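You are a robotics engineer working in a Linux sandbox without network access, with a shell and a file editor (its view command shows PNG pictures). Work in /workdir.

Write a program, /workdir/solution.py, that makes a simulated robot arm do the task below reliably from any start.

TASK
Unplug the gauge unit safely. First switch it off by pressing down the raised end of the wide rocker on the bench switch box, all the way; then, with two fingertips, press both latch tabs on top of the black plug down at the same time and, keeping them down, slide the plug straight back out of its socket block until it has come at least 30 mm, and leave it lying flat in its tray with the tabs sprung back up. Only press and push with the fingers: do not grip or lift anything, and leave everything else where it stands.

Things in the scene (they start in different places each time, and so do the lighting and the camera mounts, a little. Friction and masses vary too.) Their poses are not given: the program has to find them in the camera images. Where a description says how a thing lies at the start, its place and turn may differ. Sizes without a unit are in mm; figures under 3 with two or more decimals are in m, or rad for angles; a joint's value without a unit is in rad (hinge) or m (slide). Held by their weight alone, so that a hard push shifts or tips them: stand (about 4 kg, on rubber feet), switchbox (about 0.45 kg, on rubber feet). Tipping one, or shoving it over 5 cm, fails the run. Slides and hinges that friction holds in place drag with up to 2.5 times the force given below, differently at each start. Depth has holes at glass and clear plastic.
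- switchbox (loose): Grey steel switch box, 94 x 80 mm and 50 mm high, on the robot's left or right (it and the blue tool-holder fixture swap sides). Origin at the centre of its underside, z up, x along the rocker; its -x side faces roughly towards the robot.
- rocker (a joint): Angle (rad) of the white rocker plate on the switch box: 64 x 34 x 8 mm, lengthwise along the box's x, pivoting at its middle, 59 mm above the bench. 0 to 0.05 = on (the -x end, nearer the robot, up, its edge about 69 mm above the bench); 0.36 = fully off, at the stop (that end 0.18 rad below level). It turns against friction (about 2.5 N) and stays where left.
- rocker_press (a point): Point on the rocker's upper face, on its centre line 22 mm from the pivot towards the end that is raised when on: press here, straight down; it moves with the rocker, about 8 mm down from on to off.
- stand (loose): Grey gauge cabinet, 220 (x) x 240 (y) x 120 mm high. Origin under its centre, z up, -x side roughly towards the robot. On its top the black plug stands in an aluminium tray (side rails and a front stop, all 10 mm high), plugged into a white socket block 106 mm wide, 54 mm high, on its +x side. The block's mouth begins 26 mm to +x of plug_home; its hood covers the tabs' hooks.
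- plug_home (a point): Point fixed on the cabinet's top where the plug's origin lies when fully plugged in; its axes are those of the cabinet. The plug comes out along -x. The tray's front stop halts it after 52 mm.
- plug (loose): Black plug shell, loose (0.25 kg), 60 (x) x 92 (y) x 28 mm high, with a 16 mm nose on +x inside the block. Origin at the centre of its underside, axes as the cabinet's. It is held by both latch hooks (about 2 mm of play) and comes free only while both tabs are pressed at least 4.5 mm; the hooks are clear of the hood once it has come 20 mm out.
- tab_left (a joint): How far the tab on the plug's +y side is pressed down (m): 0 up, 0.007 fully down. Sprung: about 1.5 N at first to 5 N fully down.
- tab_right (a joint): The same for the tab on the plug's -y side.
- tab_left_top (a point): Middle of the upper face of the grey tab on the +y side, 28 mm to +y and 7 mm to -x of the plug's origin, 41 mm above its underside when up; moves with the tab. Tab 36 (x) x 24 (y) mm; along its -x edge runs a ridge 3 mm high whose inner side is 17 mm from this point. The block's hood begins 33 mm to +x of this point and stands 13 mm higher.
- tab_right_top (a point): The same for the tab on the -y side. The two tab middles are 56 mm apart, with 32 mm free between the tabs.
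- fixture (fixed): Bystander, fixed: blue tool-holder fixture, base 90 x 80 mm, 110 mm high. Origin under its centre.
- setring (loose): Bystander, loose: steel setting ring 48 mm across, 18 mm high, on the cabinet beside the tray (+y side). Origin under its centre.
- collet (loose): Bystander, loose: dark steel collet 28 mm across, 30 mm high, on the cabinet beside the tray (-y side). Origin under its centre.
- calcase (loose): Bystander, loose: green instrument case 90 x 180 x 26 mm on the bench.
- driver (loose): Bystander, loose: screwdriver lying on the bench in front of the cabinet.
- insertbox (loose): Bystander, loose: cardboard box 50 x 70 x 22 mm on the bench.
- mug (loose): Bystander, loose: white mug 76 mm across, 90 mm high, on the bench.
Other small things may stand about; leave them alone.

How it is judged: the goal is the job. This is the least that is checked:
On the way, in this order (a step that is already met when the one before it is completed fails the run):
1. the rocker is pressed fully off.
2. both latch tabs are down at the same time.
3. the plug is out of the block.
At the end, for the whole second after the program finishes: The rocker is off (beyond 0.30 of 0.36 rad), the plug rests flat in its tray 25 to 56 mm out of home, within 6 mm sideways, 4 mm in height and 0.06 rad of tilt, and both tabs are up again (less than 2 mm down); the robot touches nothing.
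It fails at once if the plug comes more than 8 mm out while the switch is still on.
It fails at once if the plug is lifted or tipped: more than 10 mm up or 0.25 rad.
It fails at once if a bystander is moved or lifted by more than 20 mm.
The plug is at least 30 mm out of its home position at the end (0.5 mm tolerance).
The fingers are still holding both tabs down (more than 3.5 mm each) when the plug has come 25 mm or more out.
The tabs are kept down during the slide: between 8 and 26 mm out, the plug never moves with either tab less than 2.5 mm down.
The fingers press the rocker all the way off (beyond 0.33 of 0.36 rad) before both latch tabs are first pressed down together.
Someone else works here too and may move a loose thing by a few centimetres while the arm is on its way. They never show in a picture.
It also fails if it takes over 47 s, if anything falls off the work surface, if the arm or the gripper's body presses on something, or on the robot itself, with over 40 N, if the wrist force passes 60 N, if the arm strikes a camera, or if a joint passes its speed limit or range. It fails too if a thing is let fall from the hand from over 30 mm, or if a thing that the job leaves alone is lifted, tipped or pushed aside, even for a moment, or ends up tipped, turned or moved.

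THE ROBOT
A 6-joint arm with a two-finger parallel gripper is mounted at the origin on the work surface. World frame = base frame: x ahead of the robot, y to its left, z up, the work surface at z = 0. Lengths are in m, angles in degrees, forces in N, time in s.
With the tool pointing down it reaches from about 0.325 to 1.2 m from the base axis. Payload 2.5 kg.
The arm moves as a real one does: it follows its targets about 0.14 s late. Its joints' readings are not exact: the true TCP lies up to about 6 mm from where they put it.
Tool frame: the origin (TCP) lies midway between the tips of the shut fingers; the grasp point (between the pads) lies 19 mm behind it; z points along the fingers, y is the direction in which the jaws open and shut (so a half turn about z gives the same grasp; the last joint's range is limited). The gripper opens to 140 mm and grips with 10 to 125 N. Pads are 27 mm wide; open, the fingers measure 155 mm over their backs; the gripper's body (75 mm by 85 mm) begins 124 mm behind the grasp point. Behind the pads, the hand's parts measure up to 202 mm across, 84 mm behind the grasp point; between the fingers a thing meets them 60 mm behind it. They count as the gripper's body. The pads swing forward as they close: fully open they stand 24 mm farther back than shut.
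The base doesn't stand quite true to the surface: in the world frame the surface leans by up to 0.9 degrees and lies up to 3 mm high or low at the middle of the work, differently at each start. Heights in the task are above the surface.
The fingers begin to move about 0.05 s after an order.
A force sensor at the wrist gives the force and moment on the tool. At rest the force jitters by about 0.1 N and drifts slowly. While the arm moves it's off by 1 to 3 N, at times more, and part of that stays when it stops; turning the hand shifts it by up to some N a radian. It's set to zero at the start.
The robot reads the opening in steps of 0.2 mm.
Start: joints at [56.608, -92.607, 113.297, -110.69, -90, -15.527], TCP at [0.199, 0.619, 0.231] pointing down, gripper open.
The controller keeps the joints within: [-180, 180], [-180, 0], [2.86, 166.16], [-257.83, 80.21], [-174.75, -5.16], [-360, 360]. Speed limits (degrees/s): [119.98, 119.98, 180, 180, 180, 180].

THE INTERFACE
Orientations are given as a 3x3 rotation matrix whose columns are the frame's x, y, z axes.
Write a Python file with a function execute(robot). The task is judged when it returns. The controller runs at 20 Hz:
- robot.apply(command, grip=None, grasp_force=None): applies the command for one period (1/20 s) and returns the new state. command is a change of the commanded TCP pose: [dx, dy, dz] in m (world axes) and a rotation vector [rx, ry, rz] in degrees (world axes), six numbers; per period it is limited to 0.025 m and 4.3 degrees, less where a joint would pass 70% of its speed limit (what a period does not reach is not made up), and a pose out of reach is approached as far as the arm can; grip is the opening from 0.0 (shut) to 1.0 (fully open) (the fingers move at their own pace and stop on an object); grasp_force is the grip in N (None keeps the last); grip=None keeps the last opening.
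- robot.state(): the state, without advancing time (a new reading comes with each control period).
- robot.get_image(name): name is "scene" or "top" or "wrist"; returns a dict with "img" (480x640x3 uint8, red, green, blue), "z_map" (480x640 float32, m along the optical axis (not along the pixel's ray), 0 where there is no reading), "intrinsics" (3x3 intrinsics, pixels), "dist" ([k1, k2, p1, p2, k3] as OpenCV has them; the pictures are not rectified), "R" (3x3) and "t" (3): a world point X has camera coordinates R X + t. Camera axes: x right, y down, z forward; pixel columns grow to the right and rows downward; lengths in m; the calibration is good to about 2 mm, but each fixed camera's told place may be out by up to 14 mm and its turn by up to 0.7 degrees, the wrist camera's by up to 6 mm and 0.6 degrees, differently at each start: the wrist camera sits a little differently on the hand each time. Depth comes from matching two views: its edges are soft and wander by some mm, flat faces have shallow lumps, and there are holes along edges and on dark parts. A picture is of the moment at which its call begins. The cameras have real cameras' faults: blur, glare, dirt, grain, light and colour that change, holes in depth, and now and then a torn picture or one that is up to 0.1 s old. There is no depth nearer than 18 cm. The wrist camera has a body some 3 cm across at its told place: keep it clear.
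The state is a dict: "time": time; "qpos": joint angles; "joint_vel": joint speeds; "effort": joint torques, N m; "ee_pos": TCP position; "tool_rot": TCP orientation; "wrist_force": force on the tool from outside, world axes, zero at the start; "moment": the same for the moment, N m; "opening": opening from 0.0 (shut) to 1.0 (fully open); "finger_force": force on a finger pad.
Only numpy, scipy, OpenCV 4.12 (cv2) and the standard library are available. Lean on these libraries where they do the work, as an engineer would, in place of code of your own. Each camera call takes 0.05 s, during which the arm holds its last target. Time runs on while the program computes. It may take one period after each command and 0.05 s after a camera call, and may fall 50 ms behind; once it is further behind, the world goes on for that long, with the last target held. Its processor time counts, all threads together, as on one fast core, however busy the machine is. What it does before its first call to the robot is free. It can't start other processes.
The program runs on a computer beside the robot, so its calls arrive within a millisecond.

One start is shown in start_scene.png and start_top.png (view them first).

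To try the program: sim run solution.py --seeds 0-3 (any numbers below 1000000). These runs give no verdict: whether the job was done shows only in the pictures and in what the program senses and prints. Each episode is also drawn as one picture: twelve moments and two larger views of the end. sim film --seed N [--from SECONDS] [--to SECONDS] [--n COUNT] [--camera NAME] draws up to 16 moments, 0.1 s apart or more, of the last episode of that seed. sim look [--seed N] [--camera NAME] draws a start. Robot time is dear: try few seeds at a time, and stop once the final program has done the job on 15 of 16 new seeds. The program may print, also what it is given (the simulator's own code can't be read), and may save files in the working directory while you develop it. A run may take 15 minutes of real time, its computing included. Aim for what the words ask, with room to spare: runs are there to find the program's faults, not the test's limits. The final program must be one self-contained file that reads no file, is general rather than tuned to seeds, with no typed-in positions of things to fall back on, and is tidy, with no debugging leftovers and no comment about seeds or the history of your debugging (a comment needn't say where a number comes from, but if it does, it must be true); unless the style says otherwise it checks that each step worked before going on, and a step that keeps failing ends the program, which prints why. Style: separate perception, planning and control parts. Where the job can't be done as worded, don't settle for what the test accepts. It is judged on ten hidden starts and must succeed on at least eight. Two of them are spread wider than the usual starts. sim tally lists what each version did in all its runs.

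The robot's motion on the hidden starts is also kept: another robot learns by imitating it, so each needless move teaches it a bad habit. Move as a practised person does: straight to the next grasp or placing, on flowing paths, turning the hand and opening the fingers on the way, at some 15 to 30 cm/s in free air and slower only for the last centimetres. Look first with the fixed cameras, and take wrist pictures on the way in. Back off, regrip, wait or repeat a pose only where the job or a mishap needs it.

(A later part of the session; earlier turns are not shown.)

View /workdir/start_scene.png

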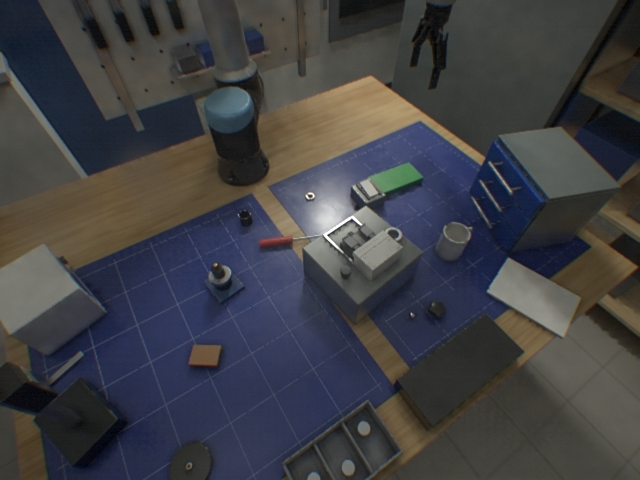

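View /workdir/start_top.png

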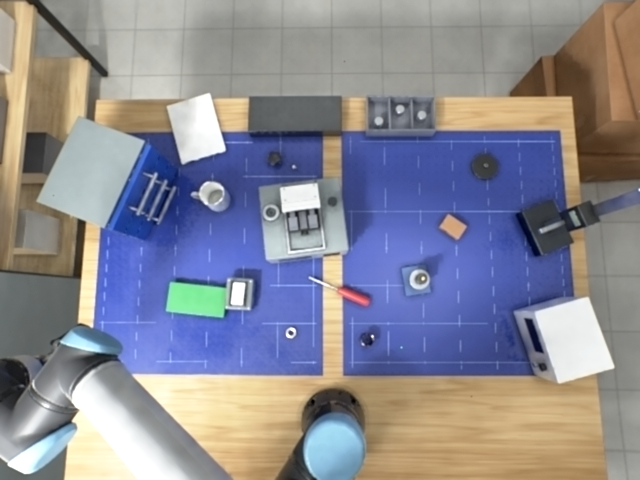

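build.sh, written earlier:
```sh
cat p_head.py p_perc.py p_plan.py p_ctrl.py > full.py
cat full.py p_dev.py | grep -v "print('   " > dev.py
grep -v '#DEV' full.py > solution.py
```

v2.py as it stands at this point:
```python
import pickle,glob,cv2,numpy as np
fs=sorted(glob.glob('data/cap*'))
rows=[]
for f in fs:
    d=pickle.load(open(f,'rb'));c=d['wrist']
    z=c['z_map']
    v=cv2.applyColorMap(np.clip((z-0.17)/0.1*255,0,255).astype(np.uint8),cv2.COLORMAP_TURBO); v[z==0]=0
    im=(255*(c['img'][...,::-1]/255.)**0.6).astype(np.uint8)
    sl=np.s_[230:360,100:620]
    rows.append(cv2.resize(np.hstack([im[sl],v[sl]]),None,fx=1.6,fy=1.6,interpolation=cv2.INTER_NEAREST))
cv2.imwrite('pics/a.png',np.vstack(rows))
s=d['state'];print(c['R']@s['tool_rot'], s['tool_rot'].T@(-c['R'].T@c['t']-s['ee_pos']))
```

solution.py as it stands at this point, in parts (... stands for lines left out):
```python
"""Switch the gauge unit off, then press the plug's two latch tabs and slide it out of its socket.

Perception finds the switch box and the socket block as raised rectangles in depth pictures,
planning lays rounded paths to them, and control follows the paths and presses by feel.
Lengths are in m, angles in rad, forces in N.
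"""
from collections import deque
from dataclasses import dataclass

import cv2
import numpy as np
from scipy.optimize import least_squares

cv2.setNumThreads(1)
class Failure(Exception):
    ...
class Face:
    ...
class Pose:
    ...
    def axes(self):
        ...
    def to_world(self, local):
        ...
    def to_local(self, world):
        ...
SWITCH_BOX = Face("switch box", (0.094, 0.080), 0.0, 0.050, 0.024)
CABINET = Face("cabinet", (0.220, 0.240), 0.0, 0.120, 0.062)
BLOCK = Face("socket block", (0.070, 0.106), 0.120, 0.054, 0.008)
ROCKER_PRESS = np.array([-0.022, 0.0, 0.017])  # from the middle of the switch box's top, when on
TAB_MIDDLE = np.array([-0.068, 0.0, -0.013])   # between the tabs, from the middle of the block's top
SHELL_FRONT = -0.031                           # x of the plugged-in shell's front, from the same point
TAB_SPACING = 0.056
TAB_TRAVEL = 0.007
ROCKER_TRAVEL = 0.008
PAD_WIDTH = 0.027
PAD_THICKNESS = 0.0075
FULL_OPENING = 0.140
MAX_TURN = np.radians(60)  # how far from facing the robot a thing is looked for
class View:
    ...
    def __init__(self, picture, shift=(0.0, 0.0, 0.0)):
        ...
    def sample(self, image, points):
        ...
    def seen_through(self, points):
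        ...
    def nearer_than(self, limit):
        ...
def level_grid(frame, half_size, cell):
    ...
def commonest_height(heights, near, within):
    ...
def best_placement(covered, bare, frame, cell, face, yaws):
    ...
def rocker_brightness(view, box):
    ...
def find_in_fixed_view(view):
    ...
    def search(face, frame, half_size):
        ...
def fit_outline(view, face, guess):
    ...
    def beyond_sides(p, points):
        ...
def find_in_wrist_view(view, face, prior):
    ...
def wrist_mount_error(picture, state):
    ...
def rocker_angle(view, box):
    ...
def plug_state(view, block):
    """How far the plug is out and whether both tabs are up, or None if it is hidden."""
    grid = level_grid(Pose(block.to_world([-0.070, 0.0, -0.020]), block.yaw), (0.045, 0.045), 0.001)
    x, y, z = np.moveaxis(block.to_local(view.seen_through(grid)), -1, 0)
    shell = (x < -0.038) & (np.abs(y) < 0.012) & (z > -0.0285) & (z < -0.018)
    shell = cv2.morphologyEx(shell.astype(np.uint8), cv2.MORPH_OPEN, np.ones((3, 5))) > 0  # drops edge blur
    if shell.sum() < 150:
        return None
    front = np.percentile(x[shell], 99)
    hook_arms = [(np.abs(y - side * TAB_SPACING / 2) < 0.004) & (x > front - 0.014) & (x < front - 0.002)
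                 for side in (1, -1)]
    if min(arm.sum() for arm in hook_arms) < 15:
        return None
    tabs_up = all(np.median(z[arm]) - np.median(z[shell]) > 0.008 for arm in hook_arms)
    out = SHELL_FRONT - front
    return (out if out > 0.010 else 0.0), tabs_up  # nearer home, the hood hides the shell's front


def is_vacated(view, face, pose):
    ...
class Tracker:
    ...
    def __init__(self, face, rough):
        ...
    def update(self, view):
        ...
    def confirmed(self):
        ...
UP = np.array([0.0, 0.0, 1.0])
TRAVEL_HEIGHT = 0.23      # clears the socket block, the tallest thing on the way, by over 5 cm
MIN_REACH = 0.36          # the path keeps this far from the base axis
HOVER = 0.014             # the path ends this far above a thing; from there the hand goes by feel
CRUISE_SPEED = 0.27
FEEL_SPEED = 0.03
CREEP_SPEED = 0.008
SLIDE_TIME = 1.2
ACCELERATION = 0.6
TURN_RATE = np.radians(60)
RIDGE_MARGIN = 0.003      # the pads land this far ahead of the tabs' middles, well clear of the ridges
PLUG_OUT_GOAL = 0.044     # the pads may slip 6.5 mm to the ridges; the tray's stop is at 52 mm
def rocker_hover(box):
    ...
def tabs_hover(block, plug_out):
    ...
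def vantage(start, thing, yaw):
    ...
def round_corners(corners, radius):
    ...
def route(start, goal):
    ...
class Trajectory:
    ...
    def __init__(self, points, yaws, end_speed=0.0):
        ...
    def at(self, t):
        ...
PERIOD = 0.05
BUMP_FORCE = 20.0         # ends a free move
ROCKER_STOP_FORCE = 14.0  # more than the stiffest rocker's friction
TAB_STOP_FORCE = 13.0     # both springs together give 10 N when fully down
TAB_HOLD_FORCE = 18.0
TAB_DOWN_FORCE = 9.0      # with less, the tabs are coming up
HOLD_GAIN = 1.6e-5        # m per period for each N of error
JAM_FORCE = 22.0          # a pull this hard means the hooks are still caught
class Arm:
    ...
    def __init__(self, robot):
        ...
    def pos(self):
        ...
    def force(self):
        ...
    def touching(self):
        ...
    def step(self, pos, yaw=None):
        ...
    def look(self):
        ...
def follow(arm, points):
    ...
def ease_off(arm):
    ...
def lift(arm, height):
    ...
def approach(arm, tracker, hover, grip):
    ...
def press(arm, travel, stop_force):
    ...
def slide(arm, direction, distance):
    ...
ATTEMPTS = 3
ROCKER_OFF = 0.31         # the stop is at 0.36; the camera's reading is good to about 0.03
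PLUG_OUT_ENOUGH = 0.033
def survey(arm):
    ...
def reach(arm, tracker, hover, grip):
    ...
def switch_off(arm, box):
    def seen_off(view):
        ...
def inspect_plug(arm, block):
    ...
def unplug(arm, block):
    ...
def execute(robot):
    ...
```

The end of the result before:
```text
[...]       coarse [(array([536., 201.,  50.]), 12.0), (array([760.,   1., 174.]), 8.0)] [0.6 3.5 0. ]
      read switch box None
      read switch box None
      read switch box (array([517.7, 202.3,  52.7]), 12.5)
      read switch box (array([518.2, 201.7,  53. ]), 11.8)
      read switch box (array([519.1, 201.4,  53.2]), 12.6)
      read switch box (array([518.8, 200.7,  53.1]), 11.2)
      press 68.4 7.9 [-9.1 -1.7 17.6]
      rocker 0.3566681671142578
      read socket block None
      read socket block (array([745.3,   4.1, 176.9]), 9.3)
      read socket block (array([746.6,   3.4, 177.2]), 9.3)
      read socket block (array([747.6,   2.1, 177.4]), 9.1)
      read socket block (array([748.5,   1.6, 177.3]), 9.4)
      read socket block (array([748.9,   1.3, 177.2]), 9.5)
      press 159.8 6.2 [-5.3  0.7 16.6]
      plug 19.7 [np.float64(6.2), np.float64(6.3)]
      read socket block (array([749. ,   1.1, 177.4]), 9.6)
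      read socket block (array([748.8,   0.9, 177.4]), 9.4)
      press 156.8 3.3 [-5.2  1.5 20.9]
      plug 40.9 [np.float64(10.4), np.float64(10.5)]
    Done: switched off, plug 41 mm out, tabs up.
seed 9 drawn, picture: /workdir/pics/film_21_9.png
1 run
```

```bash
cd /workdir; python3 - <<'E'
s=open('p_perc.py').read()
s=s.replace('''    hook_arms = [(np.abs(y - side * TAB_SPACING / 2) < 0.004) & (x > front - 0.014) & (x < front - 0.002)
                 for side in (1, -1)]''','''    behind_front = (x > front - 0.014) & (x < front - 0.002) & (z < 0)
    hook_arms = [behind_front & (np.abs(y - side * TAB_SPACING / 2) < 0.004) for side in (1, -1)]''')
open('p_perc.py','w').write(s)
s=open('p_head.py').read()
s=s.replace("from collections import deque\n","")
open('p_head.py','w').write(s)
E
sh build.sh; cat solution.py; sim run solution.py --seeds 100-107
```

```text
"""Switch the gauge unit off, then press the plug's two latch tabs and slide it out of its socket.

Perception finds the switch box and the socket block as raised rectangles in depth pictures,
planning lays rounded paths to them, and control follows the paths and presses by feel.
Lengths are in m, angles in rad, forces in N.
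"""
from dataclasses import dataclass

import cv2
import numpy as np
from scipy.optimize import least_squares

cv2.setNumThreads(1)


class Failure(Exception):
    """A step that could not be done; the message says why."""


@dataclass(frozen=True)
class Face:
    """The flat rectangular top of a thing."""
    name: str
    size: tuple       # along the thing's x and y
    base: float       # height of the surface it stands on, above the bench
    height: float     # above that surface
    relief: float     # how far its own parts rise above it


@dataclass(frozen=True)
class Pose:
    """A level frame: its origin and its turn about the vertical."""
    pos: np.ndarray
    yaw: float

    def axes(self):
        c, s = np.cos(self.yaw), np.sin(self.yaw)
        return np.array([[c, -s, 0.0], [s, c, 0.0], [0.0, 0.0, 1.0]])

    def to_world(self, local):
        return self.pos + np.asarray(local) @ self.axes().T

    def to_local(self, world):
        return (np.asarray(world) - self.pos) @ self.axes()


SWITCH_BOX = Face("switch box", (0.094, 0.080), 0.0, 0.050, 0.024)
CABINET = Face("cabinet", (0.220, 0.240), 0.0, 0.120, 0.062)
BLOCK = Face("socket block", (0.070, 0.106), 0.120, 0.054, 0.008)

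ROCKER_PRESS = np.array([-0.022, 0.0, 0.017])  # from the middle of the switch box's top, when on
TAB_MIDDLE = np.array([-0.068, 0.0, -0.013])   # between the tabs, from the middle of the block's top
SHELL_FRONT = -0.031                           # x of the plugged-in shell's front, from the same point
TAB_SPACING = 0.056
TAB_TRAVEL = 0.007
ROCKER_TRAVEL = 0.008

PAD_WIDTH = 0.027
PAD_THICKNESS = 0.0075
FULL_OPENING = 0.140


# ---------------------------------------------------------------- perception

MAX_TURN = np.radians(60)  # how far from facing the robot a thing is looked for


class View:
    """One picture with depth, placed in the world."""

    def __init__(self, picture, shift=(0.0, 0.0, 0.0)):
        self.colour = picture["img"]
        self.depth = picture["z_map"]
        self.K = np.asarray(picture["intrinsics"], float)
        self.dist = np.asarray(picture["dist"], float)
        self.R = np.asarray(picture["R"], float)
        self.eye = -self.R.T @ picture["t"] + shift

    def sample(self, image, points):
        """The image's values where a grid of points appears in it (0 outside), and the points' depths."""
        x, y, z = np.moveaxis(cv2.transform(points - self.eye, self.R), -1, 0)
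        x, y = x / z, y / z
        k1, k2, p1, p2, k3 = self.dist
        r2 = x * x + y * y
        radial = 1 + r2 * (k1 + r2 * (k2 + r2 * k3))
        u = self.K[0, 0] * (x * radial + 2 * p1 * x * y + p2 * (r2 + 2 * x * x)) + self.K[0, 2]
        v = self.K[1, 1] * (y * radial + 2 * p2 * x * y + p1 * (r2 + 2 * y * y)) + self.K[1, 2]
        u[(z <= 0) | (r2 > 1.5)] = -10
        return cv2.remap(image, u.astype(np.float32), v.astype(np.float32), cv2.INTER_NEAREST), z

    def seen_through(self, points):
        """The surface points on the camera's rays through a grid of points; NaN without a reading."""
        depth, z = self.sample(self.depth, points)
        return self.eye + (points - self.eye) * np.where(depth > 0, depth / z, np.nan)[..., None]

    def nearer_than(self, limit):
        """All surface points whose depth is under `limit`."""
        v, u = np.nonzero((self.depth > 0) & (self.depth < limit))
        if not len(u):
            return np.empty((0, 3))
        xy = cv2.undistortPoints(np.c_[u, v].astype(float)[:, None], self.K, self.dist)[:, 0]
        return self.eye + (np.c_[xy, np.ones(len(xy))] * self.depth[v, u, None]) @ self.R


def level_grid(frame, half_size, cell):
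    """Points on the frame's xy plane, centred on its origin: columns along x, rows along y."""
    nx, ny = (round(h / cell) for h in half_size)
    ex, ey, _ = frame.axes().T * cell
    return frame.pos + np.arange(-nx, nx + 1)[None, :, None] * ex + np.arange(-ny, ny + 1)[:, None, None] * ey


def commonest_height(heights, near, within):
    """Height of the largest level surface `within` a distance of `near`, or None."""
    heights = heights[np.abs(heights - near) < within]
    if len(heights) < 30:
        return None
    counts, edges = np.histogram(heights, np.arange(near - within, near + within + 0.001, 0.002))
    peak = edges[np.argmax(np.convolve(counts, np.ones(3), "same"))] + 0.001
    return float(np.median(heights[np.abs(heights - peak) < 0.004]))


def best_placement(covered, bare, frame, cell, face, yaws):
    """Slide and turn the face's outline over a grid of cells known to be covered by it, or bare."""
    evidence = covered.astype(np.float32) - bare
    centre = (np.array(evidence.shape[::-1]) - 1) / 2
    inner = tuple(2 * round((s / cell - 1) / 2) + 1 for s in face.size)
    outer = tuple(n + 2 * round(0.012 / cell) for n in inner)
    best = (-np.inf, None)
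    for yaw in yaws:
        turn = cv2.getRotationMatrix2D(tuple(centre), np.degrees(yaw - frame.yaw), 1.0)
        turned = cv2.warpAffine(evidence, turn, evidence.shape[::-1])
        inside, with_rim = (cv2.boxFilter(turned, -1, k, normalize=False, borderType=cv2.BORDER_CONSTANT)
                            for k in (inner, outer))
        _, score, _, at = cv2.minMaxLoc(2 * inside - with_rim)
        if score > best[0]:
            best = (score, Pose(Pose(frame.pos, yaw).to_world(np.r_[(at - centre) * cell, 0.0]), yaw))
    return best[0] / np.prod(outer), best[1]


def rocker_brightness(view, box):
    """Brightness where the white rocker's ends should be; a quarter turn off, its dark rails are there."""
    ends = [level_grid(Pose(box.to_world([x, 0.0, 0.012]), box.yaw), (0.005, 0.010), 0.001) for x in (-0.023, 0.023)]
    return view.sample(view.colour, np.vstack(ends))[0].mean()


def find_in_fixed_view(view):
    """Rough poses of the switch box and the socket block anywhere in reach, or None."""
    cell = 0.004
    area = Pose(np.array([0.55, 0.0, 0.0]), 0.0)
    grid = level_grid(area, (0.62, 0.62), cell)
    ground = view.seen_through(grid[::4, ::4]).reshape(-1, 3)
    ground = ground[np.abs(ground[:, 2]) < 0.04]
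    if len(ground) < 200:
        return None
    bench = least_squares(lambda p: ground[:, :2] @ p[:2] + p[2] - ground[:, 2],
                          [0.0, 0.0, np.median(ground[:, 2])], loss="cauchy", f_scale=0.003).x

    def search(face, frame, half_size):
        points = level_grid(frame, half_size, cell)
        points[..., 2] = points[..., :2] @ bench[:2] + bench[2] + face.base + face.height
        rise = view.seen_through(points)[..., 2] - points[..., 2]
        covered = (rise > -0.009) & (rise < face.relief)
        score, pose = best_placement(covered, np.isfinite(rise) & ~covered, frame, cell, face,
                                     np.linspace(-MAX_TURN, MAX_TURN, 31))
        height = pose.pos[:2] @ bench[:2] + bench[2] + face.base + face.height
        return Pose(np.r_[pose.pos[:2], height], pose.yaw) if score > 0.67 else None

    box = search(SWITCH_BOX, area, (0.62, 0.62))
    cabinet = search(CABINET, area, (0.45, 0.45))
    block = cabinet and search(BLOCK, cabinet, (0.14, 0.14))
    if not (box and block):
        return None

    # The box is nearly square, so its outline may fit a quarter turn wrong.
    turned = Pose(box.pos, box.yaw - np.copysign(np.pi / 2, box.yaw))
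    if abs(turned.yaw) < MAX_TURN and rocker_brightness(view, turned) > rocker_brightness(view, box):
        box = turned
    return [Pose(np.r_[pose.pos[:2], face.base + face.height], pose.yaw)
            for pose, face in ((box, SWITCH_BOX), (block, BLOCK))]


def fit_outline(view, face, guess):
    """Refine a pose that is good to a few mm by fitting the face's edges; None if they do not fit."""
    cell = 0.001
    half = np.array(face.size) / 2 - 0.0013  # soft depth edges make a face look smaller
    grid = level_grid(guess, half + 0.012, cell)
    seen = view.seen_through(grid)[..., 2]
    top = commonest_height(seen, guess.pos[2], 0.006)
    if top is None:
        return None
    covered = ((seen > top - 0.006) & (seen < top + face.relief)).astype(np.uint8)
    covered = cv2.morphologyEx(covered, cv2.MORPH_CLOSE, np.ones((3, 3)))
    contours, _ = cv2.findContours(covered, cv2.RETR_EXTERNAL, cv2.CHAIN_APPROX_NONE)
    columns, rows = max(contours, key=cv2.contourArea)[:, 0].T
    edge = view.eye + (grid[rows, columns] - view.eye) * (top - view.eye[2]) / (guess.pos[2] - view.eye[2])

    def beyond_sides(p, points):
        return np.abs(Pose(np.r_[p[:2], top], p[2]).to_local(points)[:, :2]) - half

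    p = np.r_[guess.pos[:2], guess.yaw]
    for gate in (0.005, 0.003):  # outlines of the fingers and their shadows fall outside the gate
        near = edge[np.abs(beyond_sides(p, edge).max(axis=1)) < gate]
        if len(near) < 60:
            return None
        p = least_squares(lambda q: beyond_sides(q, near).max(axis=1), p, loss="cauchy",
                          f_scale=0.0015, x_scale=[1, 1, 20], max_nfev=12).x
    share_seen = (np.abs(beyond_sides(p, edge)) < 0.002).sum(axis=0) * cell / (4 * half[::-1])
    return Pose(np.r_[p[:2], top], p[2]) if share_seen.min() > 0.3 else None


def find_in_wrist_view(view, face, prior):
    """Rough and exact pose of a face within about 9 cm and 25 degrees of `prior`.

    The exact pose is None if too little of the face shows; the rough one too if next to none does.
    """
    cell = 0.002
    around = level_grid(Pose(np.r_[prior.pos[:2], face.base], prior.yaw), (0.15, 0.15), 0.005)
    base = commonest_height(view.seen_through(around)[..., 2], face.base, 0.03)
    if base is None:
        return None, None
    frame = Pose(np.r_[prior.pos[:2], base + face.height], prior.yaw)
    rise = view.seen_through(level_grid(frame, (0.15, 0.15), cell))[..., 2] - frame.pos[2]
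    score, guess = best_placement((rise > -0.007) & (rise < face.relief), rise <= -0.007, frame, cell, face,
                                  prior.yaw + np.radians(np.arange(-24, 25, 3)))
    return (guess if score > 0.24 else None), (fit_outline(view, face, guess) if score > 0.35 else None)


def wrist_mount_error(picture, state):
    """Where the wrist camera puts the open pads minus where they are, in tool axes, or None."""
    points = (View(picture).nearer_than(0.25) - state["ee_pos"]) @ state["tool_rot"]
    points = points[(points[:, 2] > -0.052) & (points[:, 2] < -0.030)]
    fronts, insides = [], []
    for side in (1, -1):
        pad = points[np.abs(side * points[:, 1] - FULL_OPENING / 2) < 0.02]
        if len(pad) < 100:
            return None
        insides.append(np.median(pad[pad[:, 0] < np.median(pad[:, 0]), 1]))
        behind_inside = side * (pad[:, 1] - insides[-1])
        rim = pad[(behind_inside > 0.002) & (behind_inside < 0.006), 0]
        if len(rim) < 10:
            return None
        fronts.append(np.median(rim))
    error = np.array([np.mean(fronts) - PAD_WIDTH / 2, np.mean(insides), 0.0])
    return error if np.linalg.norm(error) < 0.011 else None


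def rocker_angle(view, box):
    """The rocker's angle (0 on, 0.36 off) from the slope of its face, or None if it is hidden."""
    grid = level_grid(Pose(box.to_world([0.0, 0.0, 0.013]), box.yaw), (0.034, 0.018), 0.001)
    x, y, z = box.to_local(view.seen_through(grid).reshape(-1, 3)).T
    face = (np.abs(x) < 0.027) & (np.abs(y) < 0.013) & (z > 0.003) & (z < 0.023)
    if face.sum() < 200 or np.ptp(x[face]) < 0.025:
        return None
    dx, dz, _, _ = cv2.fitLine(np.c_[x[face], z[face]] * 1000, cv2.DIST_HUBER, 0.5, 0.01, 0.001).ravel()
    return 0.18 + float(np.arctan(dz / dx))


def plug_state(view, block):
    """How far the plug is out and whether both tabs are up, or None if it is hidden."""
    grid = level_grid(Pose(block.to_world([-0.070, 0.0, -0.020]), block.yaw), (0.045, 0.045), 0.001)
    x, y, z = np.moveaxis(block.to_local(view.seen_through(grid)), -1, 0)
    shell = (x < -0.038) & (np.abs(y) < 0.012) & (z > -0.0285) & (z < -0.018)
    shell = cv2.morphologyEx(shell.astype(np.uint8), cv2.MORPH_OPEN, np.ones((3, 5))) > 0  # drops edge blur
    if shell.sum() < 150:
        return None
    front = np.percentile(x[shell], 99)
    behind_front = (x > front - 0.014) & (x < front - 0.002) & (z < 0)
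    hook_arms = [behind_front & (np.abs(y - side * TAB_SPACING / 2) < 0.004) for side in (1, -1)]
    if min(arm.sum() for arm in hook_arms) < 15:
        return None
    tabs_up = all(np.median(z[arm]) - np.median(z[shell]) > 0.008 for arm in hook_arms)
    out = SHELL_FRONT - front
    return (out if out > 0.010 else 0.0), tabs_up  # nearer home, the hood hides the shell's front


def is_vacated(view, face, pose):
    """Whether the surface below shows where the face should be."""
    rise = view.seen_through(level_grid(pose, np.array(face.size) / 2 - 0.004, 0.002))[..., 2] - pose.pos[2]
    return np.mean(rise < -0.04) > 0.08


class Tracker:
    """Running estimate of a face's pose that outvotes a single stale or torn picture."""

    def __init__(self, face, rough):
        self.face = face
        self.pose = rough
        self.readings = []

    def update(self, view):
        rough, reading = find_in_wrist_view(view, self.face, self.pose)
        if reading is not None:
            self.readings.append(np.r_[reading.pos, reading.yaw])
            x, y, _, yaw = np.median(self.readings[-3:], axis=0)
            self.pose = Pose(np.array([x, y, np.median([r[2] for r in self.readings])]), yaw)
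        elif is_vacated(view, self.face, self.pose):
            self.readings.clear()
            self.pose = rough or self.pose

    def confirmed(self):
        """Whether the latest reading, and another recent one, agree with the estimate."""
        agree = [np.linalg.norm(r[:2] - self.pose.pos[:2]) < 0.003 and abs(r[3] - self.pose.yaw) < 0.07
                 for r in self.readings[-3:]]
        return sum(agree) >= 2 and agree[-1]


# ------------------------------------------------------------------ planning

UP = np.array([0.0, 0.0, 1.0])
TRAVEL_HEIGHT = 0.23      # clears the socket block, the tallest thing on the way, by over 5 cm
MIN_REACH = 0.36          # the path keeps this far from the base axis
HOVER = 0.014             # the path ends this far above a thing; from there the hand goes by feel

CRUISE_SPEED = 0.27
FEEL_SPEED = 0.03
CREEP_SPEED = 0.008
SLIDE_TIME = 1.2
ACCELERATION = 0.6
TURN_RATE = np.radians(60)

RIDGE_MARGIN = 0.003      # the pads land this far ahead of the tabs' middles, well clear of the ridges
PLUG_OUT_GOAL = 0.044     # the pads may slip 6.5 mm to the ridges; the tray's stop is at 52 mm


def rocker_hover(box):
    """Shut fingers lie across the rocker, so that they bear on it well away from its pivot."""
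    return Pose(box.to_world(ROCKER_PRESS) + HOVER * UP, box.yaw + np.pi / 2)


def tabs_hover(block, plug_out):
    """One finger over each tab, with the camera on the block's side of the hand."""
    return Pose(block.to_world(TAB_MIDDLE + [RIDGE_MARGIN - plug_out, 0.0, HOVER]), block.yaw)


def vantage(start, thing, yaw):
    """Points of a path to where the wrist camera looks down on a thing, past the fingers."""
    goal = Pose(np.r_[thing.pos[:2], TRAVEL_HEIGHT + 0.03], yaw).to_world([-0.07, 0.0, 0.0])
    return round_corners([start, np.r_[start[:2], goal[2]], goal], 0.05)


def round_corners(corners, radius):
    """Points along a polyline whose corners are replaced by parabolas."""
    points = [corners[0]]
    u = np.linspace(0, 1, 25)[:, None]
    for i in range(1, len(corners) - 1):
        ends = []
        for j in (i - 1, i + 1):
            leg = corners[j] - corners[i]
            share = 0.9 if j in (0, len(corners) - 1) else 0.5
            ends.append(corners[i] + leg * min(share, radius / max(np.linalg.norm(leg), 1e-9)))
        points.extend((1 - u) ** 2 * ends[0] + 2 * u * (1 - u) * corners[i] + u ** 2 * ends[1])
    return np.array(points + [corners[-1]])


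def route(start, goal):
    """Points of a path up to the travel height, across, and straight down to the goal."""
    if np.linalg.norm((goal - start)[:2]) < 0.05 and start[2] > goal[2] + 0.005:
        return round_corners([start, np.r_[goal[:2], (start[2] + goal[2]) / 2], goal], 0.11)
    a, b = (np.r_[p[:2], TRAVEL_HEIGHT] for p in (start, goal))
    corners = [start, a] if start[2] < TRAVEL_HEIGHT - 0.01 else [start]
    across = (b - a)[:2]
    along = -a[:2] @ across / max(across @ across, 1e-9)
    nearest = a[:2] + along * across
    if 0.1 < along < 0.9 and np.linalg.norm(nearest) < MIN_REACH:
        corners.append(np.r_[nearest * (MIN_REACH + 0.01) / np.linalg.norm(nearest), TRAVEL_HEIGHT])
    return round_corners(corners + [b, goal], 0.11)


class Trajectory:
    """A path from rest, timed within the speed and acceleration limits, with the hand turning on the way."""

    def __init__(self, points, yaws, end_speed=0.0):
        lengths = np.r_[0, np.cumsum(np.linalg.norm(np.diff(points, axis=0), axis=1))]
        s, ds = np.linspace(0, lengths[-1], 200, retstep=True)
        self.points = np.column_stack([np.interp(s, lengths, axis) for axis in points.T])
        self.length = lengths[-1]

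        ramp = np.clip(s / (0.9 * self.length), 0, 1)
        turn_speed = np.minimum(1, 6 * np.minimum(ramp, 1 - ramp))
        self.yaws = yaws[0] + (yaws[1] - yaws[0]) * np.cumsum(turn_speed) / turn_speed.sum()

        bend = np.linalg.norm(np.gradient(np.gradient(self.points, ds, axis=0), ds, axis=0), axis=1)
        v = np.minimum(np.sqrt(1.5 * ACCELERATION / (bend + 1e-9)), CRUISE_SPEED)
        v = np.minimum(v, TURN_RATE / (np.abs(np.gradient(self.yaws, ds)) + 1e-9))
        v[0], v[-1] = 0.0, end_speed
        v = np.sqrt(np.min(v ** 2 + 2 * ACCELERATION * np.abs(s[:, None] - s), axis=1))
        self.times = np.r_[0, np.cumsum(2 * ds / (v[1:] + v[:-1]))]
        self.duration = self.times[-1]

    def at(self, t):
        """The pose at time t, and the length of path still to go."""
        index = np.interp(t, self.times, np.arange(len(self.times)))
        *pos, yaw = (np.interp(index, np.arange(len(self.times)), values)
                     for values in (*self.points.T, self.yaws))
        return Pose(np.array(pos), yaw), self.length * (1 - index / (len(self.times) - 1))


# ------------------------------------------------------------------- control

PERIOD = 0.05
BUMP_FORCE = 20.0         # ends a free move
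ROCKER_STOP_FORCE = 14.0  # more than the stiffest rocker's friction
TAB_STOP_FORCE = 13.0     # both springs together give 10 N when fully down
TAB_HOLD_FORCE = 18.0
TAB_DOWN_FORCE = 9.0      # with less, the tabs are coming up
HOLD_GAIN = 1.6e-5        # m per period for each N of error
JAM_FORCE = 22.0          # a pull this hard means the hooks are still caught


class Arm:
    """The robot with its tool pointing down, commanded by absolute poses."""

    def __init__(self, robot):
        self.robot = robot
        self.state = robot.state()
        x_axis = self.state["tool_rot"][:, 0]
        self.target = Pose(np.array(self.state["ee_pos"]), np.arctan2(x_axis[1], x_axis[0]))
        self.grip = None
        self.force_zero = np.zeros(3)
        self.mount_error = np.zeros(3)

    @property
    def pos(self):
        return self.state["ee_pos"]

    @property
    def force(self):
        return self.state["wrist_force"] - self.force_zero

    def touching(self):
        return self.state["finger_force"] > 0.3 or self.force[2] > 3.0

    def step(self, pos, yaw=None):
        """Command a pose for one period, shortening the step so that the controller drops none of it."""
        here = self.target.pos
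        move = pos - here
        turn = 0.0 if yaw is None else np.degrees(yaw - self.target.yaw)
        swing = np.degrees((here[0] * move[1] - here[1] * move[0]) / (here[:2] @ here[:2]))
        excess = max(1.0, np.linalg.norm(move) / 0.024, abs(turn) / 4.25, abs(swing) / 4.0, abs(turn - swing) / 6.0)
        move, turn = move / excess, turn / excess
        self.state = self.robot.apply(np.r_[move, 0.0, 0.0, turn], grip=self.grip)
        self.target = Pose(here + move, self.target.yaw + np.radians(turn))

    def look(self):
        """A wrist picture, corrected for the camera's mount error."""
        shift = -self.state["tool_rot"] @ self.mount_error
        return View(self.robot.get_image("wrist"), shift)


def follow(arm, points):
    """Move along the points and stop at the last."""
    path = Trajectory(points, (arm.target.yaw, arm.target.yaw))
    for t in np.arange(PERIOD, path.duration + PERIOD, PERIOD):
        arm.step(path.at(t)[0].pos)


def ease_off(arm):
    """Take the load off the fingers at once."""
    arm.step(arm.pos + 0.001 * UP)


def lift(arm, height):
    follow(arm, np.array([arm.target.pos, arm.target.pos + height * UP]))


def approach(arm, tracker, hover, grip):
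    """Fly to hover(thing's pose), steering by wrist pictures; False if they do not confirm the thing."""
    planned = hover(tracker.pose)
    path = Trajectory(route(arm.target.pos, planned.pos), (arm.target.yaw, planned.yaw), FEEL_SPEED)
    step_limit = np.array([0.005, 0.005, 0.005, 0.02])
    correction, correction_step = np.zeros(4), np.zeros(4)
    t, tick, waited = 0.0, 0, 0.0
    while waited < 1.5:
        goal = hover(tracker.pose)
        miss = np.r_[goal.pos - planned.pos, goal.yaw - planned.yaw] - correction
        sideways = np.linalg.norm(miss[:2])
        to_go = path.at(t)[1]
        if path.length - to_go > 0.03:  # clear of whatever the fingers last touched
            arm.grip = grip
            if np.linalg.norm(arm.force) > BUMP_FORCE:
                ease_off(arm)
                raise Failure(f"bumped into something on the way to the {tracker.face.name}")
        arrived = t >= path.duration and np.linalg.norm((arm.pos - goal.pos)[:2]) < 0.005
        if arrived and tracker.confirmed() and sideways < 0.0015 and abs(miss[3]) < 0.03:
            return True

        # A picture costs a period without a command; longer steps either side of it make that up.
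        tick = (tick + 1) % 4 if to_go < 0.25 else 0
        if tick == 2:
            tracker.update(arm.look())
            continue

        # The descent slows down when the thing has shifted, and halts if it has not been seen at all.
        blind = to_go < 0.04 and not tracker.readings
        pace = 0.0 if blind else np.clip(1.5 - sideways / (0.3 * to_go + 0.002), 0.0, 1.0)
        if blind or t >= path.duration:
            waited += PERIOD
        t += PERIOD * pace * (1.5 if tick in (1, 3) else 1.0)
        correction_step = 0.4 * correction_step + 0.6 * np.clip(0.3 * miss, -step_limit, step_limit)
        correction += correction_step
        pose, to_go = path.at(t)
        descent = np.clip(1 - to_go / 0.12, 0.0, 1.0)
        arm.step(pose.pos + correction[:3] * [1.0, 1.0, descent], pose.yaw + correction[3])
    return False


def press(arm, travel, stop_force):
    """Go straight down to a hard stop; True if the thing gave way by about `travel` before it."""
    arm.force_zero = arm.state["wrist_force"]
    lowest = arm.target.pos[2] - HOVER - 0.016
    while not arm.touching():
        if arm.target.pos[2] < lowest:
            return False
        arm.step(arm.target.pos - FEEL_SPEED * PERIOD * UP)
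    touched = arm.pos[2]
    while arm.force[2] < stop_force:
        ahead = arm.target.pos[2] - (touched - travel)
        if ahead < -0.008:
            return False
        arm.step(arm.target.pos - np.clip(ahead - 0.002, CREEP_SPEED * PERIOD, FEEL_SPEED * PERIOD) * UP)
    return touched - arm.pos[2] > travel / 2


def slide(arm, direction, distance):
    """Drag the plug along `direction`, moving only while the tabs are held down; stop if it jams."""
    start = arm.target.pos
    height, progress = start[2], 0.0
    for _ in range(round(3 * SLIDE_TIME / PERIOD)):
        if arm.force[2] > TAB_DOWN_FORCE:
            progress = min(1.0, progress + PERIOD / SLIDE_TIME)
        height += np.clip(HOLD_GAIN * (arm.force[2] - TAB_HOLD_FORCE), -0.0003, 0.0003)
        along = distance * progress ** 2 * (3 - 2 * progress)
        arm.step(np.r_[(start + along * direction)[:2], height])
        finished = progress == 1.0 and (arm.pos - start) @ direction > distance - 0.004
        if finished or -arm.force @ direction > JAM_FORCE:
            return


# ------------------------------------------------------------------- the job

ATTEMPTS = 3
ROCKER_OFF = 0.31         # the stop is at 0.36; the camera's reading is good to about 0.03
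PLUG_OUT_ENOUGH = 0.033


def survey(arm):
    """Find the switch box and the socket block, and measure how the wrist camera sits on the hand."""
    for camera in ("top", "scene") * ATTEMPTS:
        found = find_in_fixed_view(View(arm.robot.get_image(camera)))
        if found:
            break
    else:
        raise Failure("the fixed cameras do not show the switch box and the socket block")
    for _ in range(ATTEMPTS):
        error = wrist_mount_error(arm.robot.get_image("wrist"), arm.state)
        if error is not None:
            arm.mount_error = error
            break
    else:
        print("The wrist camera does not show the pads; using its told place.")
    return Tracker(SWITCH_BOX, found[0]), Tracker(BLOCK, found[1])


def reach(arm, tracker, hover, grip):
    """Bring the fingers over a thing, rising for a wider view if the wrist camera loses it."""
    for _ in range(ATTEMPTS):
        if approach(arm, tracker, hover, grip):
            return
        follow(arm, vantage(arm.target.pos, tracker.pose, arm.target.yaw))
        tracker.readings.clear()
        tracker.update(arm.look())
    raise Failure(f"could not line the fingers up over the {tracker.face.name}")


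def switch_off(arm, box):
    def seen_off(view):
        angle = rocker_angle(view, box.pose)
        return angle is not None and angle > ROCKER_OFF

    for attempt in range(ATTEMPTS):
        reach(arm, box, rocker_hover, grip=0.0)
        pressed = press(arm, ROCKER_TRAVEL, ROCKER_STOP_FORCE + 4.0 * attempt)
        ease_off(arm)
        if pressed and seen_off(arm.look()):
            return
        lift(arm, 0.06)
        view = arm.look()
        box.update(view)
        if seen_off(view):
            return
    raise Failure("the rocker would not go fully off")


def inspect_plug(arm, block):
    for _ in range(ATTEMPTS):
        view = arm.look()
        _, pose = find_in_wrist_view(view, BLOCK, block.pose)
        state = pose and plug_state(view, pose)
        if state:
            return state
    raise Failure("the wrist camera does not show where the plug lies")


def unplug(arm, block):
    out, tabs_up = 0.0, True
    for _ in range(ATTEMPTS):
        reach(arm, block, lambda pose: tabs_hover(pose, out), grip=(TAB_SPACING - PAD_THICKNESS) / FULL_OPENING)
        travel = TAB_TRAVEL if tabs_up else 0.003  # part way out, the hood holds the tabs half down
        if press(arm, travel, TAB_STOP_FORCE):
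            slide(arm, -block.pose.axes()[:, 0], PLUG_OUT_GOAL - out)
        ease_off(arm)
        lift(arm, 0.045)
        out, tabs_up = inspect_plug(arm, block)
        if out > PLUG_OUT_ENOUGH and tabs_up:
            return out
    raise Failure(f"the plug is {out * 1000:.0f} mm out and its tabs are {'up' if tabs_up else 'not up'}")


def execute(robot):
    arm = Arm(robot)
    try:
        box, block = survey(arm)
        switch_off(arm, box)
        out = unplug(arm, block)
        print(f"Done: switched off, plug {out * 1000:.0f} mm out, tabs up.")
    except Failure as failure:
        print(f"Stopped: {failure}.")
seed 100: ran (12.7 s)
  peaks (forces smoothed over 0.04 s; joint_speed as a share of its limit): {'wrist_N': 20.65, 'joint_speed': 0.5}
  printed:
    Done: switched off, plug 41 mm out, tabs up.
seed 101: ran (10.7 s)
  peaks (forces smoothed over 0.04 s; joint_speed as a share of its limit): {'wrist_N': 22.11, 'joint_speed': 0.27}
  printed:
    Done: switched off, plug 42 mm out, tabs up.
seed 102: ran (11.35 s)
  peaks (forces smoothed over 0.04 s; joint_speed as a share of its limit): {'wrist_N': 21.11, 'joint_speed': 0.52}
  printed:
    Done: switched off, plug 41 mm out, tabs up.
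seed 103: ran (11.95 s)
  peaks (forces smoothed over 0.04 s; joint_speed as a share of its limit): {'wrist_N': 21.51, 'joint_speed': 0.38}
  printed:
    Done: switched off, plug 41 mm out, tabs up.
seed 104: ran (10.6 s)
  peaks (forces smoothed over 0.04 s; joint_speed as a share of its limit): {'wrist_N': 20.41, 'joint_speed': 0.29}
  printed:
    Done: switched off, plug 41 mm out, tabs up.
seed 105: ran (12.1 s)
  peaks (forces smoothed over 0.04 s; joint_speed as a share of its limit): {'wrist_N': 22.35, 'joint_speed': 0.51}
  printed:
    Done: switched off, plug 42 mm out, tabs up.
seed 106: ran (12.0 s)
  peaks (forces smoothed over 0.04 s; joint_speed as a share of its limit): {'wrist_N': 22.15, 'joint_speed': 0.48}
  printed:
    Done: switched off, plug 41 mm out, tabs up.
seed 107: ran (11.6 s)
  peaks (forces smoothed over 0.04 s; joint_speed as a share of its limit): {'wrist_N': 19.96, 'joint_speed': 0.52}
  printed:
    Done: switched off, plug 42 mm out, tabs up.
seed 100 drawn, picture: /workdir/pics/film_29_100.png
seed 101 drawn, picture: /workdir/pics/film_29_101.png
seed 102 drawn, picture: /workdir/pics/film_29_102.png
seed 103 drawn, picture: /workdir/pics/film_29_103.png
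seed 104 drawn, picture: /workdir/pics/film_29_104.png
seed 105 drawn, picture: /workdir/pics/film_29_105.png
seed 106 drawn, picture: /workdir/pics/film_29_106.png
seed 107 drawn, picture: /workdir/pics/film_29_107.png
8 run
```

```bash
cd /workdir; sim run solution.py --seeds 108-115 | grep -v drawn; python3 - <<'E'
import cv2,glob,numpy as np
fs=sorted(glob.glob('pics/film_*_1[01]?.png'),key=lambda f:f[-7:])
t=[cv2.resize(cv2.imread(f)[675:,:600],(440,330),interpolation=cv2.INTER_AREA) for f in fs]
for im,f in zip(t,fs): cv2.putText(im,f[-7:-4],(380,20),0,.7,(0,255,255),2)
cv2.imwrite('pics/a.png',np.vstack([np.hstack(t[i:i+4]) for i in range(0,16,4)]))
E
sim film --seed 103 --from 0 --to 11 --n 16 --camera wrist
```

View /workdir/pics/a.png

```text
seed 108: ran (12.3 s)
  peaks (forces smoothed over 0.04 s; joint_speed as a share of its limit): {'wrist_N': 22.5, 'joint_speed': 0.54}
  printed:
    Done: switched off, plug 43 mm out, tabs up.
seed 109: ran (10.5 s)
  peaks (forces smoothed over 0.04 s; joint_speed as a share of its limit): {'wrist_N': 20.54, 'joint_speed': 0.33}
  printed:
    Done: switched off, plug 42 mm out, tabs up.
seed 110: ran (10.95 s)
  peaks (forces smoothed over 0.04 s; joint_speed as a share of its limit): {'wrist_N': 23.58, 'joint_speed': 0.49}
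  printed:
    Done: switched off, plug 43 mm out, tabs up.
seed 111: ran (10.65 s)
  peaks (forces smoothed over 0.04 s; joint_speed as a share of its limit): {'wrist_N': 18.86, 'joint_speed': 0.33}
  printed:
    Done: switched off, plug 41 mm out, tabs up.
seed 112: ran (12.65 s)
  peaks (forces smoothed over 0.04 s; joint_speed as a share of its limit): {'wrist_N': 24.08, 'joint_speed': 0.5}
  printed:
    Done: switched off, plug 42 mm out, tabs up.
seed 113: ran (12.1 s)
  peaks (forces smoothed over 0.04 s; joint_speed as a share of its limit): {'wrist_N': 22.3, 'joint_speed': 0.52}
  printed:
    Done: switched off, plug 41 mm out, tabs up.
seed 114: ran (11.85 s)
  peaks (forces smoothed over 0.04 s; joint_speed as a share of its limit): {'wrist_N': 21.62, 'joint_speed': 0.48}
  printed:
    Done: switched off, plug 41 mm out, tabs up.
seed 115: ran (10.0 s)
  peaks (forces smoothed over 0.04 s; joint_speed as a share of its limit): {'wrist_N': 19.95, 'joint_speed': 0.34}
  printed:
    Done: switched off, plug 41 mm out, tabs up.
8 run
picture: /workdir/pics/part_0_103.png
```

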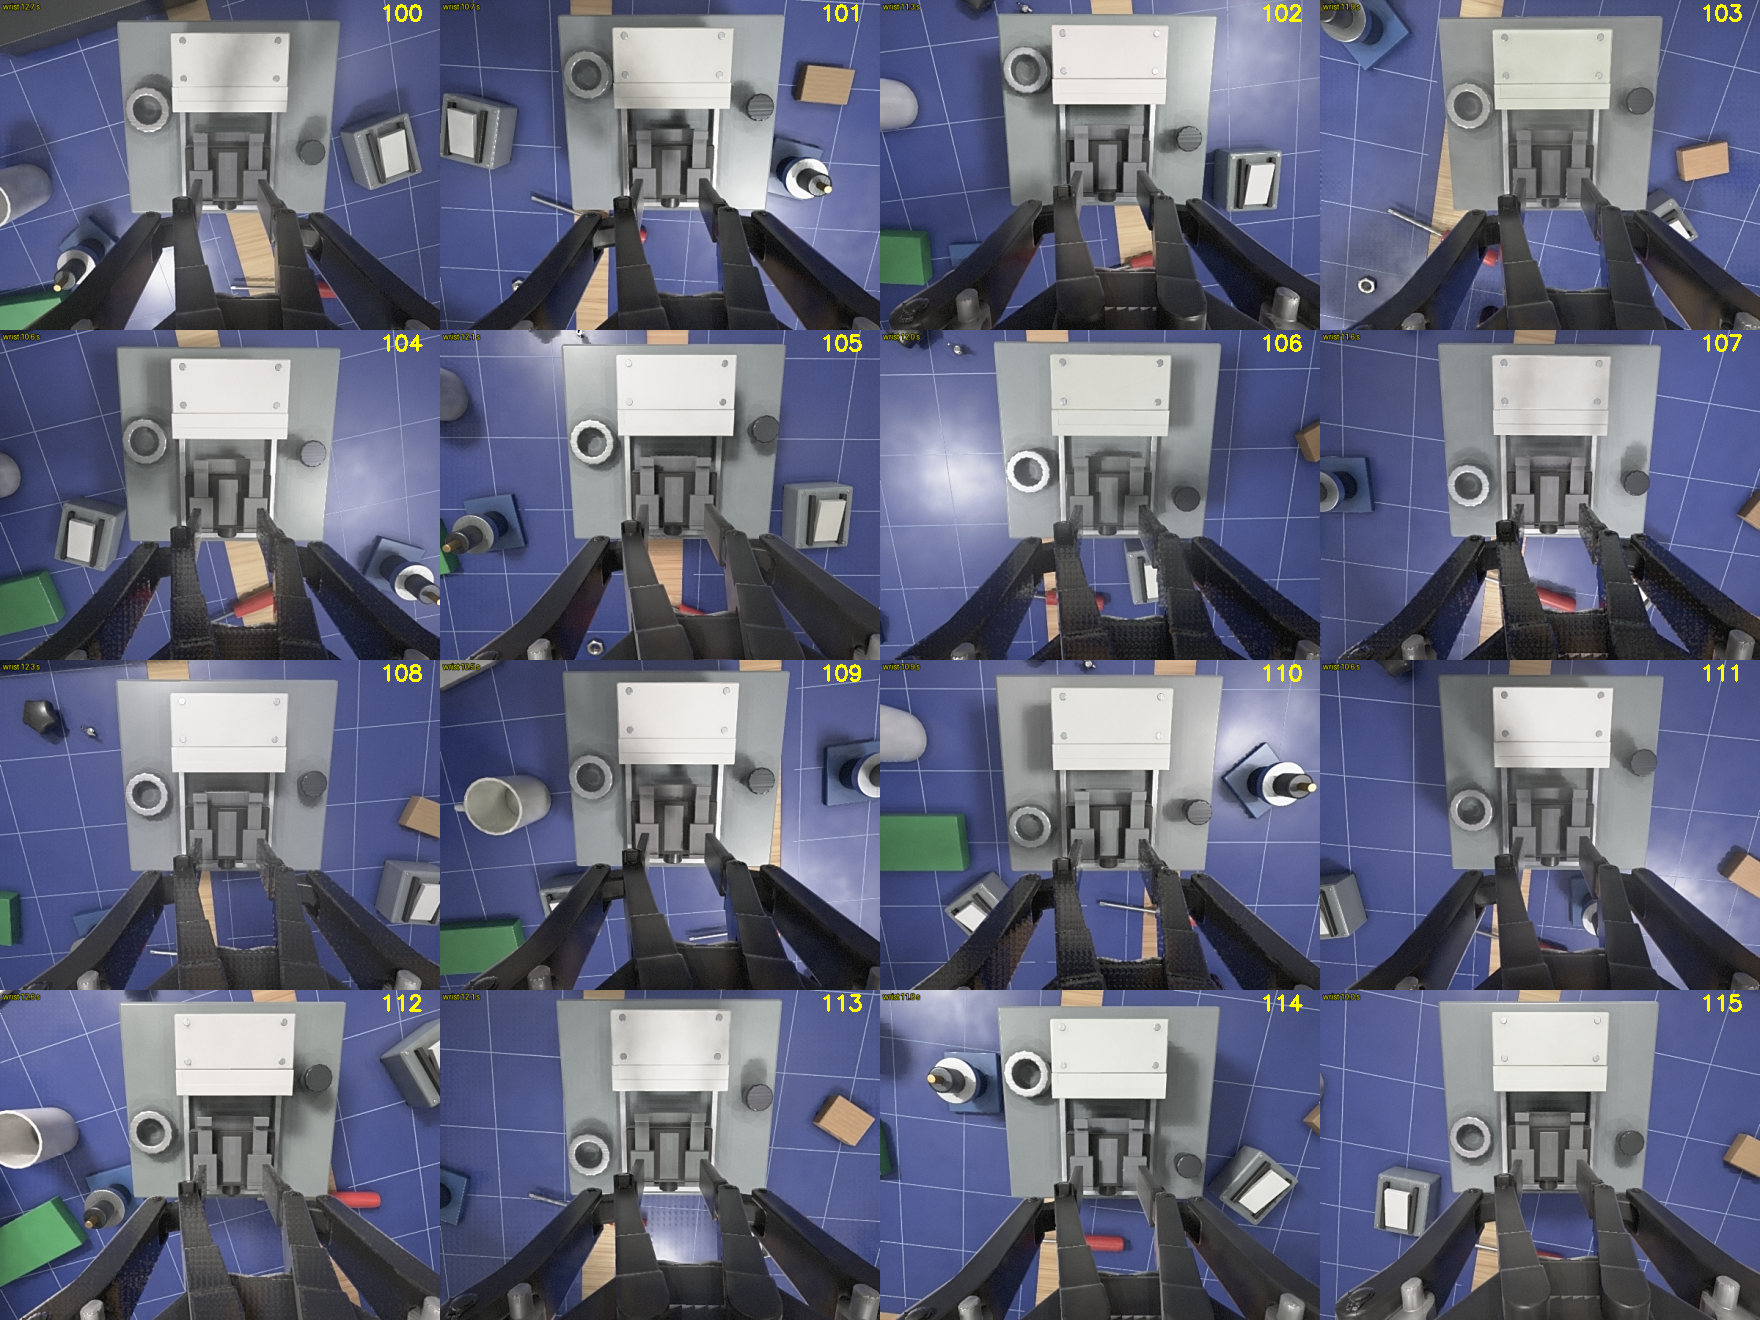

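```bash
cd /workdir; cp pics/film_*_106.png pics/b.png; sim tally | tail -20; grep -n "DEV\|seed" solution.py
```

View /workdir/pics/b.png

View /workdir/pics/part_0_103.png

```text
version 1, cap.py: 6 runs, on seeds 0-5; peak wrist force 0 N, highest fall 0 mm, largest shift of a thing to be left alone 0 mm
version 2, survey.py: 3 runs, on seeds 0-2; peak wrist force 3 N, highest fall 0 mm, largest shift of a thing to be left alone 0 mm
version 3, dev.py: 2 runs, on seeds 0-1; peak wrist force 40 N, highest fall 0 mm, largest shift of a thing to be left alone 0 mm
version 4, dev.py: 4 runs, on seeds 2-5; peak wrist force 23 N, highest fall 0 mm, largest shift of a thing to be left alone 0 mm
version 5, stress.py: 3 runs, on seeds 6-8; peak wrist force 24 N, highest fall 0 mm, largest shift of a thing to be left alone 0 mm
version 6, stress.py: 1 runs, on seeds 7; peak wrist force 22 N, highest fall 0 mm, largest shift of a thing to be left alone 0 mm
version 7, stress2.py: 1 runs, on seeds 9; peak wrist force 25 N, highest fall 0 mm, largest shift of a thing to be left alone 0 mm
version 8, stress2.py: 1 runs, on seeds 9; peak wrist force 26 N, highest fall 0 mm, largest shift of a thing to be left alone 0 mm
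version 9, solution.py as it stands: 16 runs, on seeds 100-115; peak wrist force 24 N, highest fall 0 mm, largest shift of a thing to be left alone 0 mm
```

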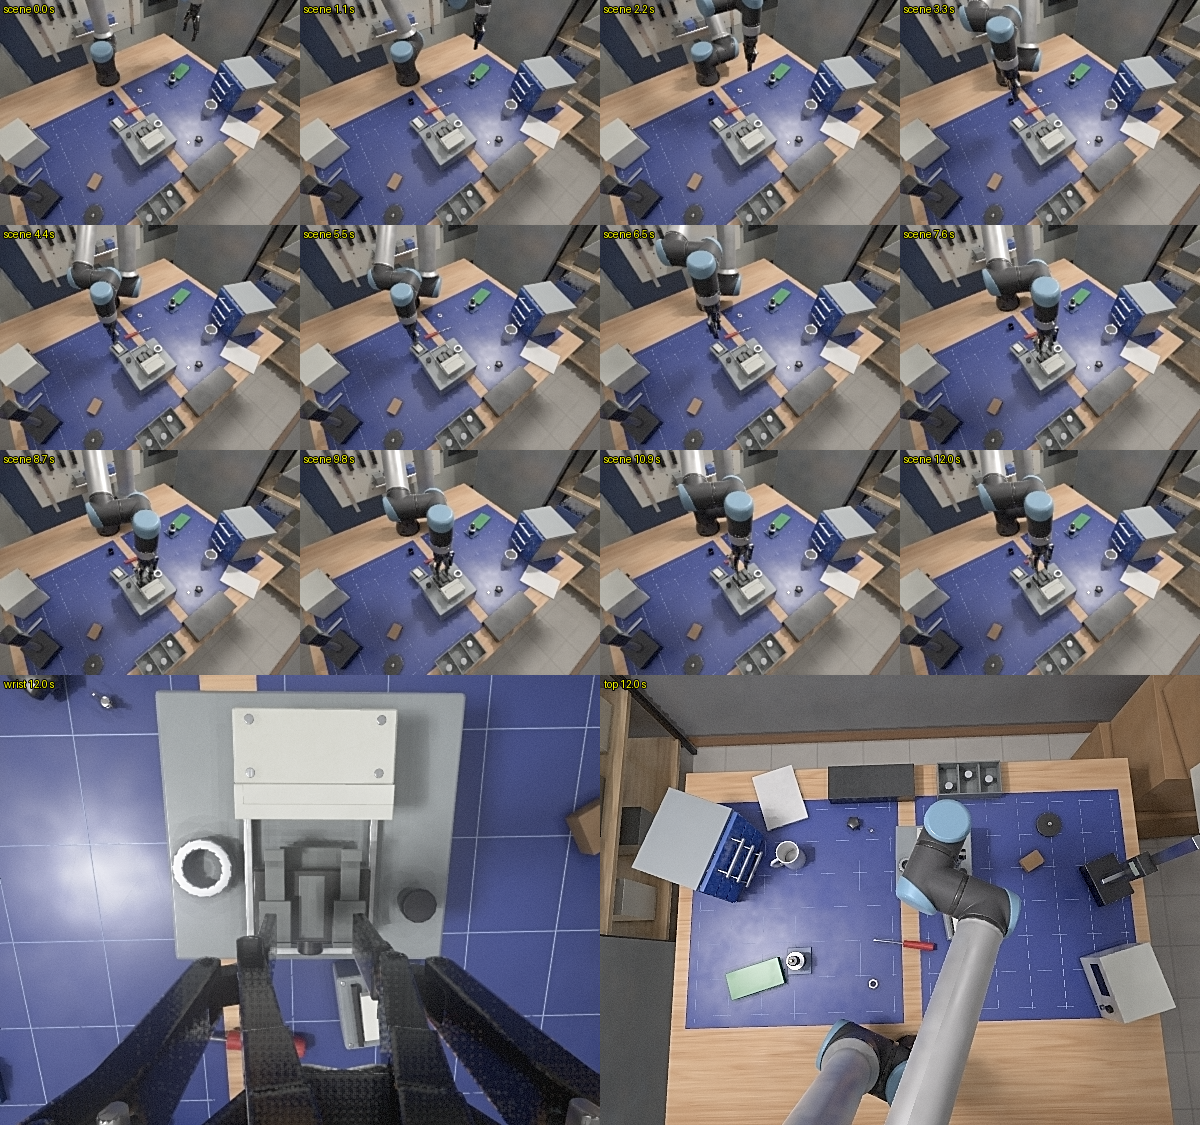

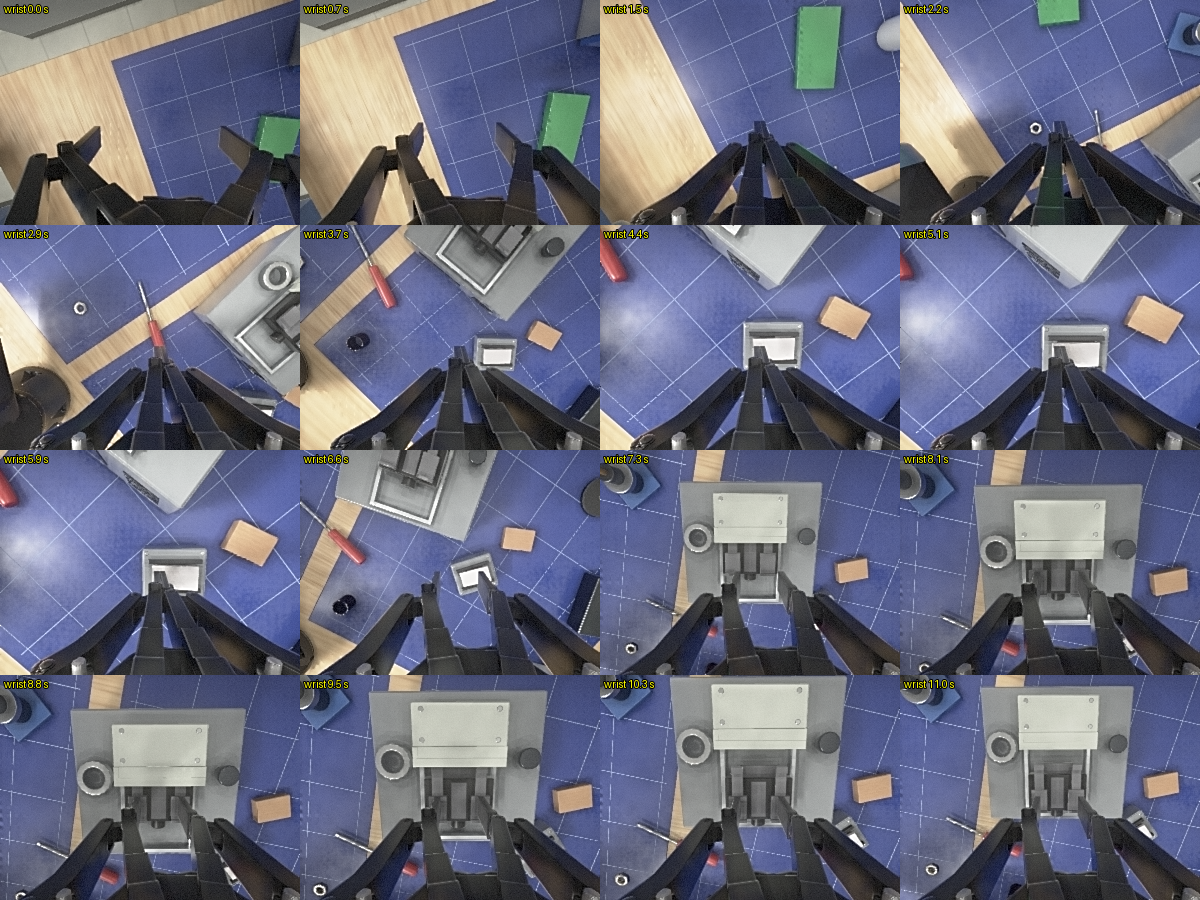

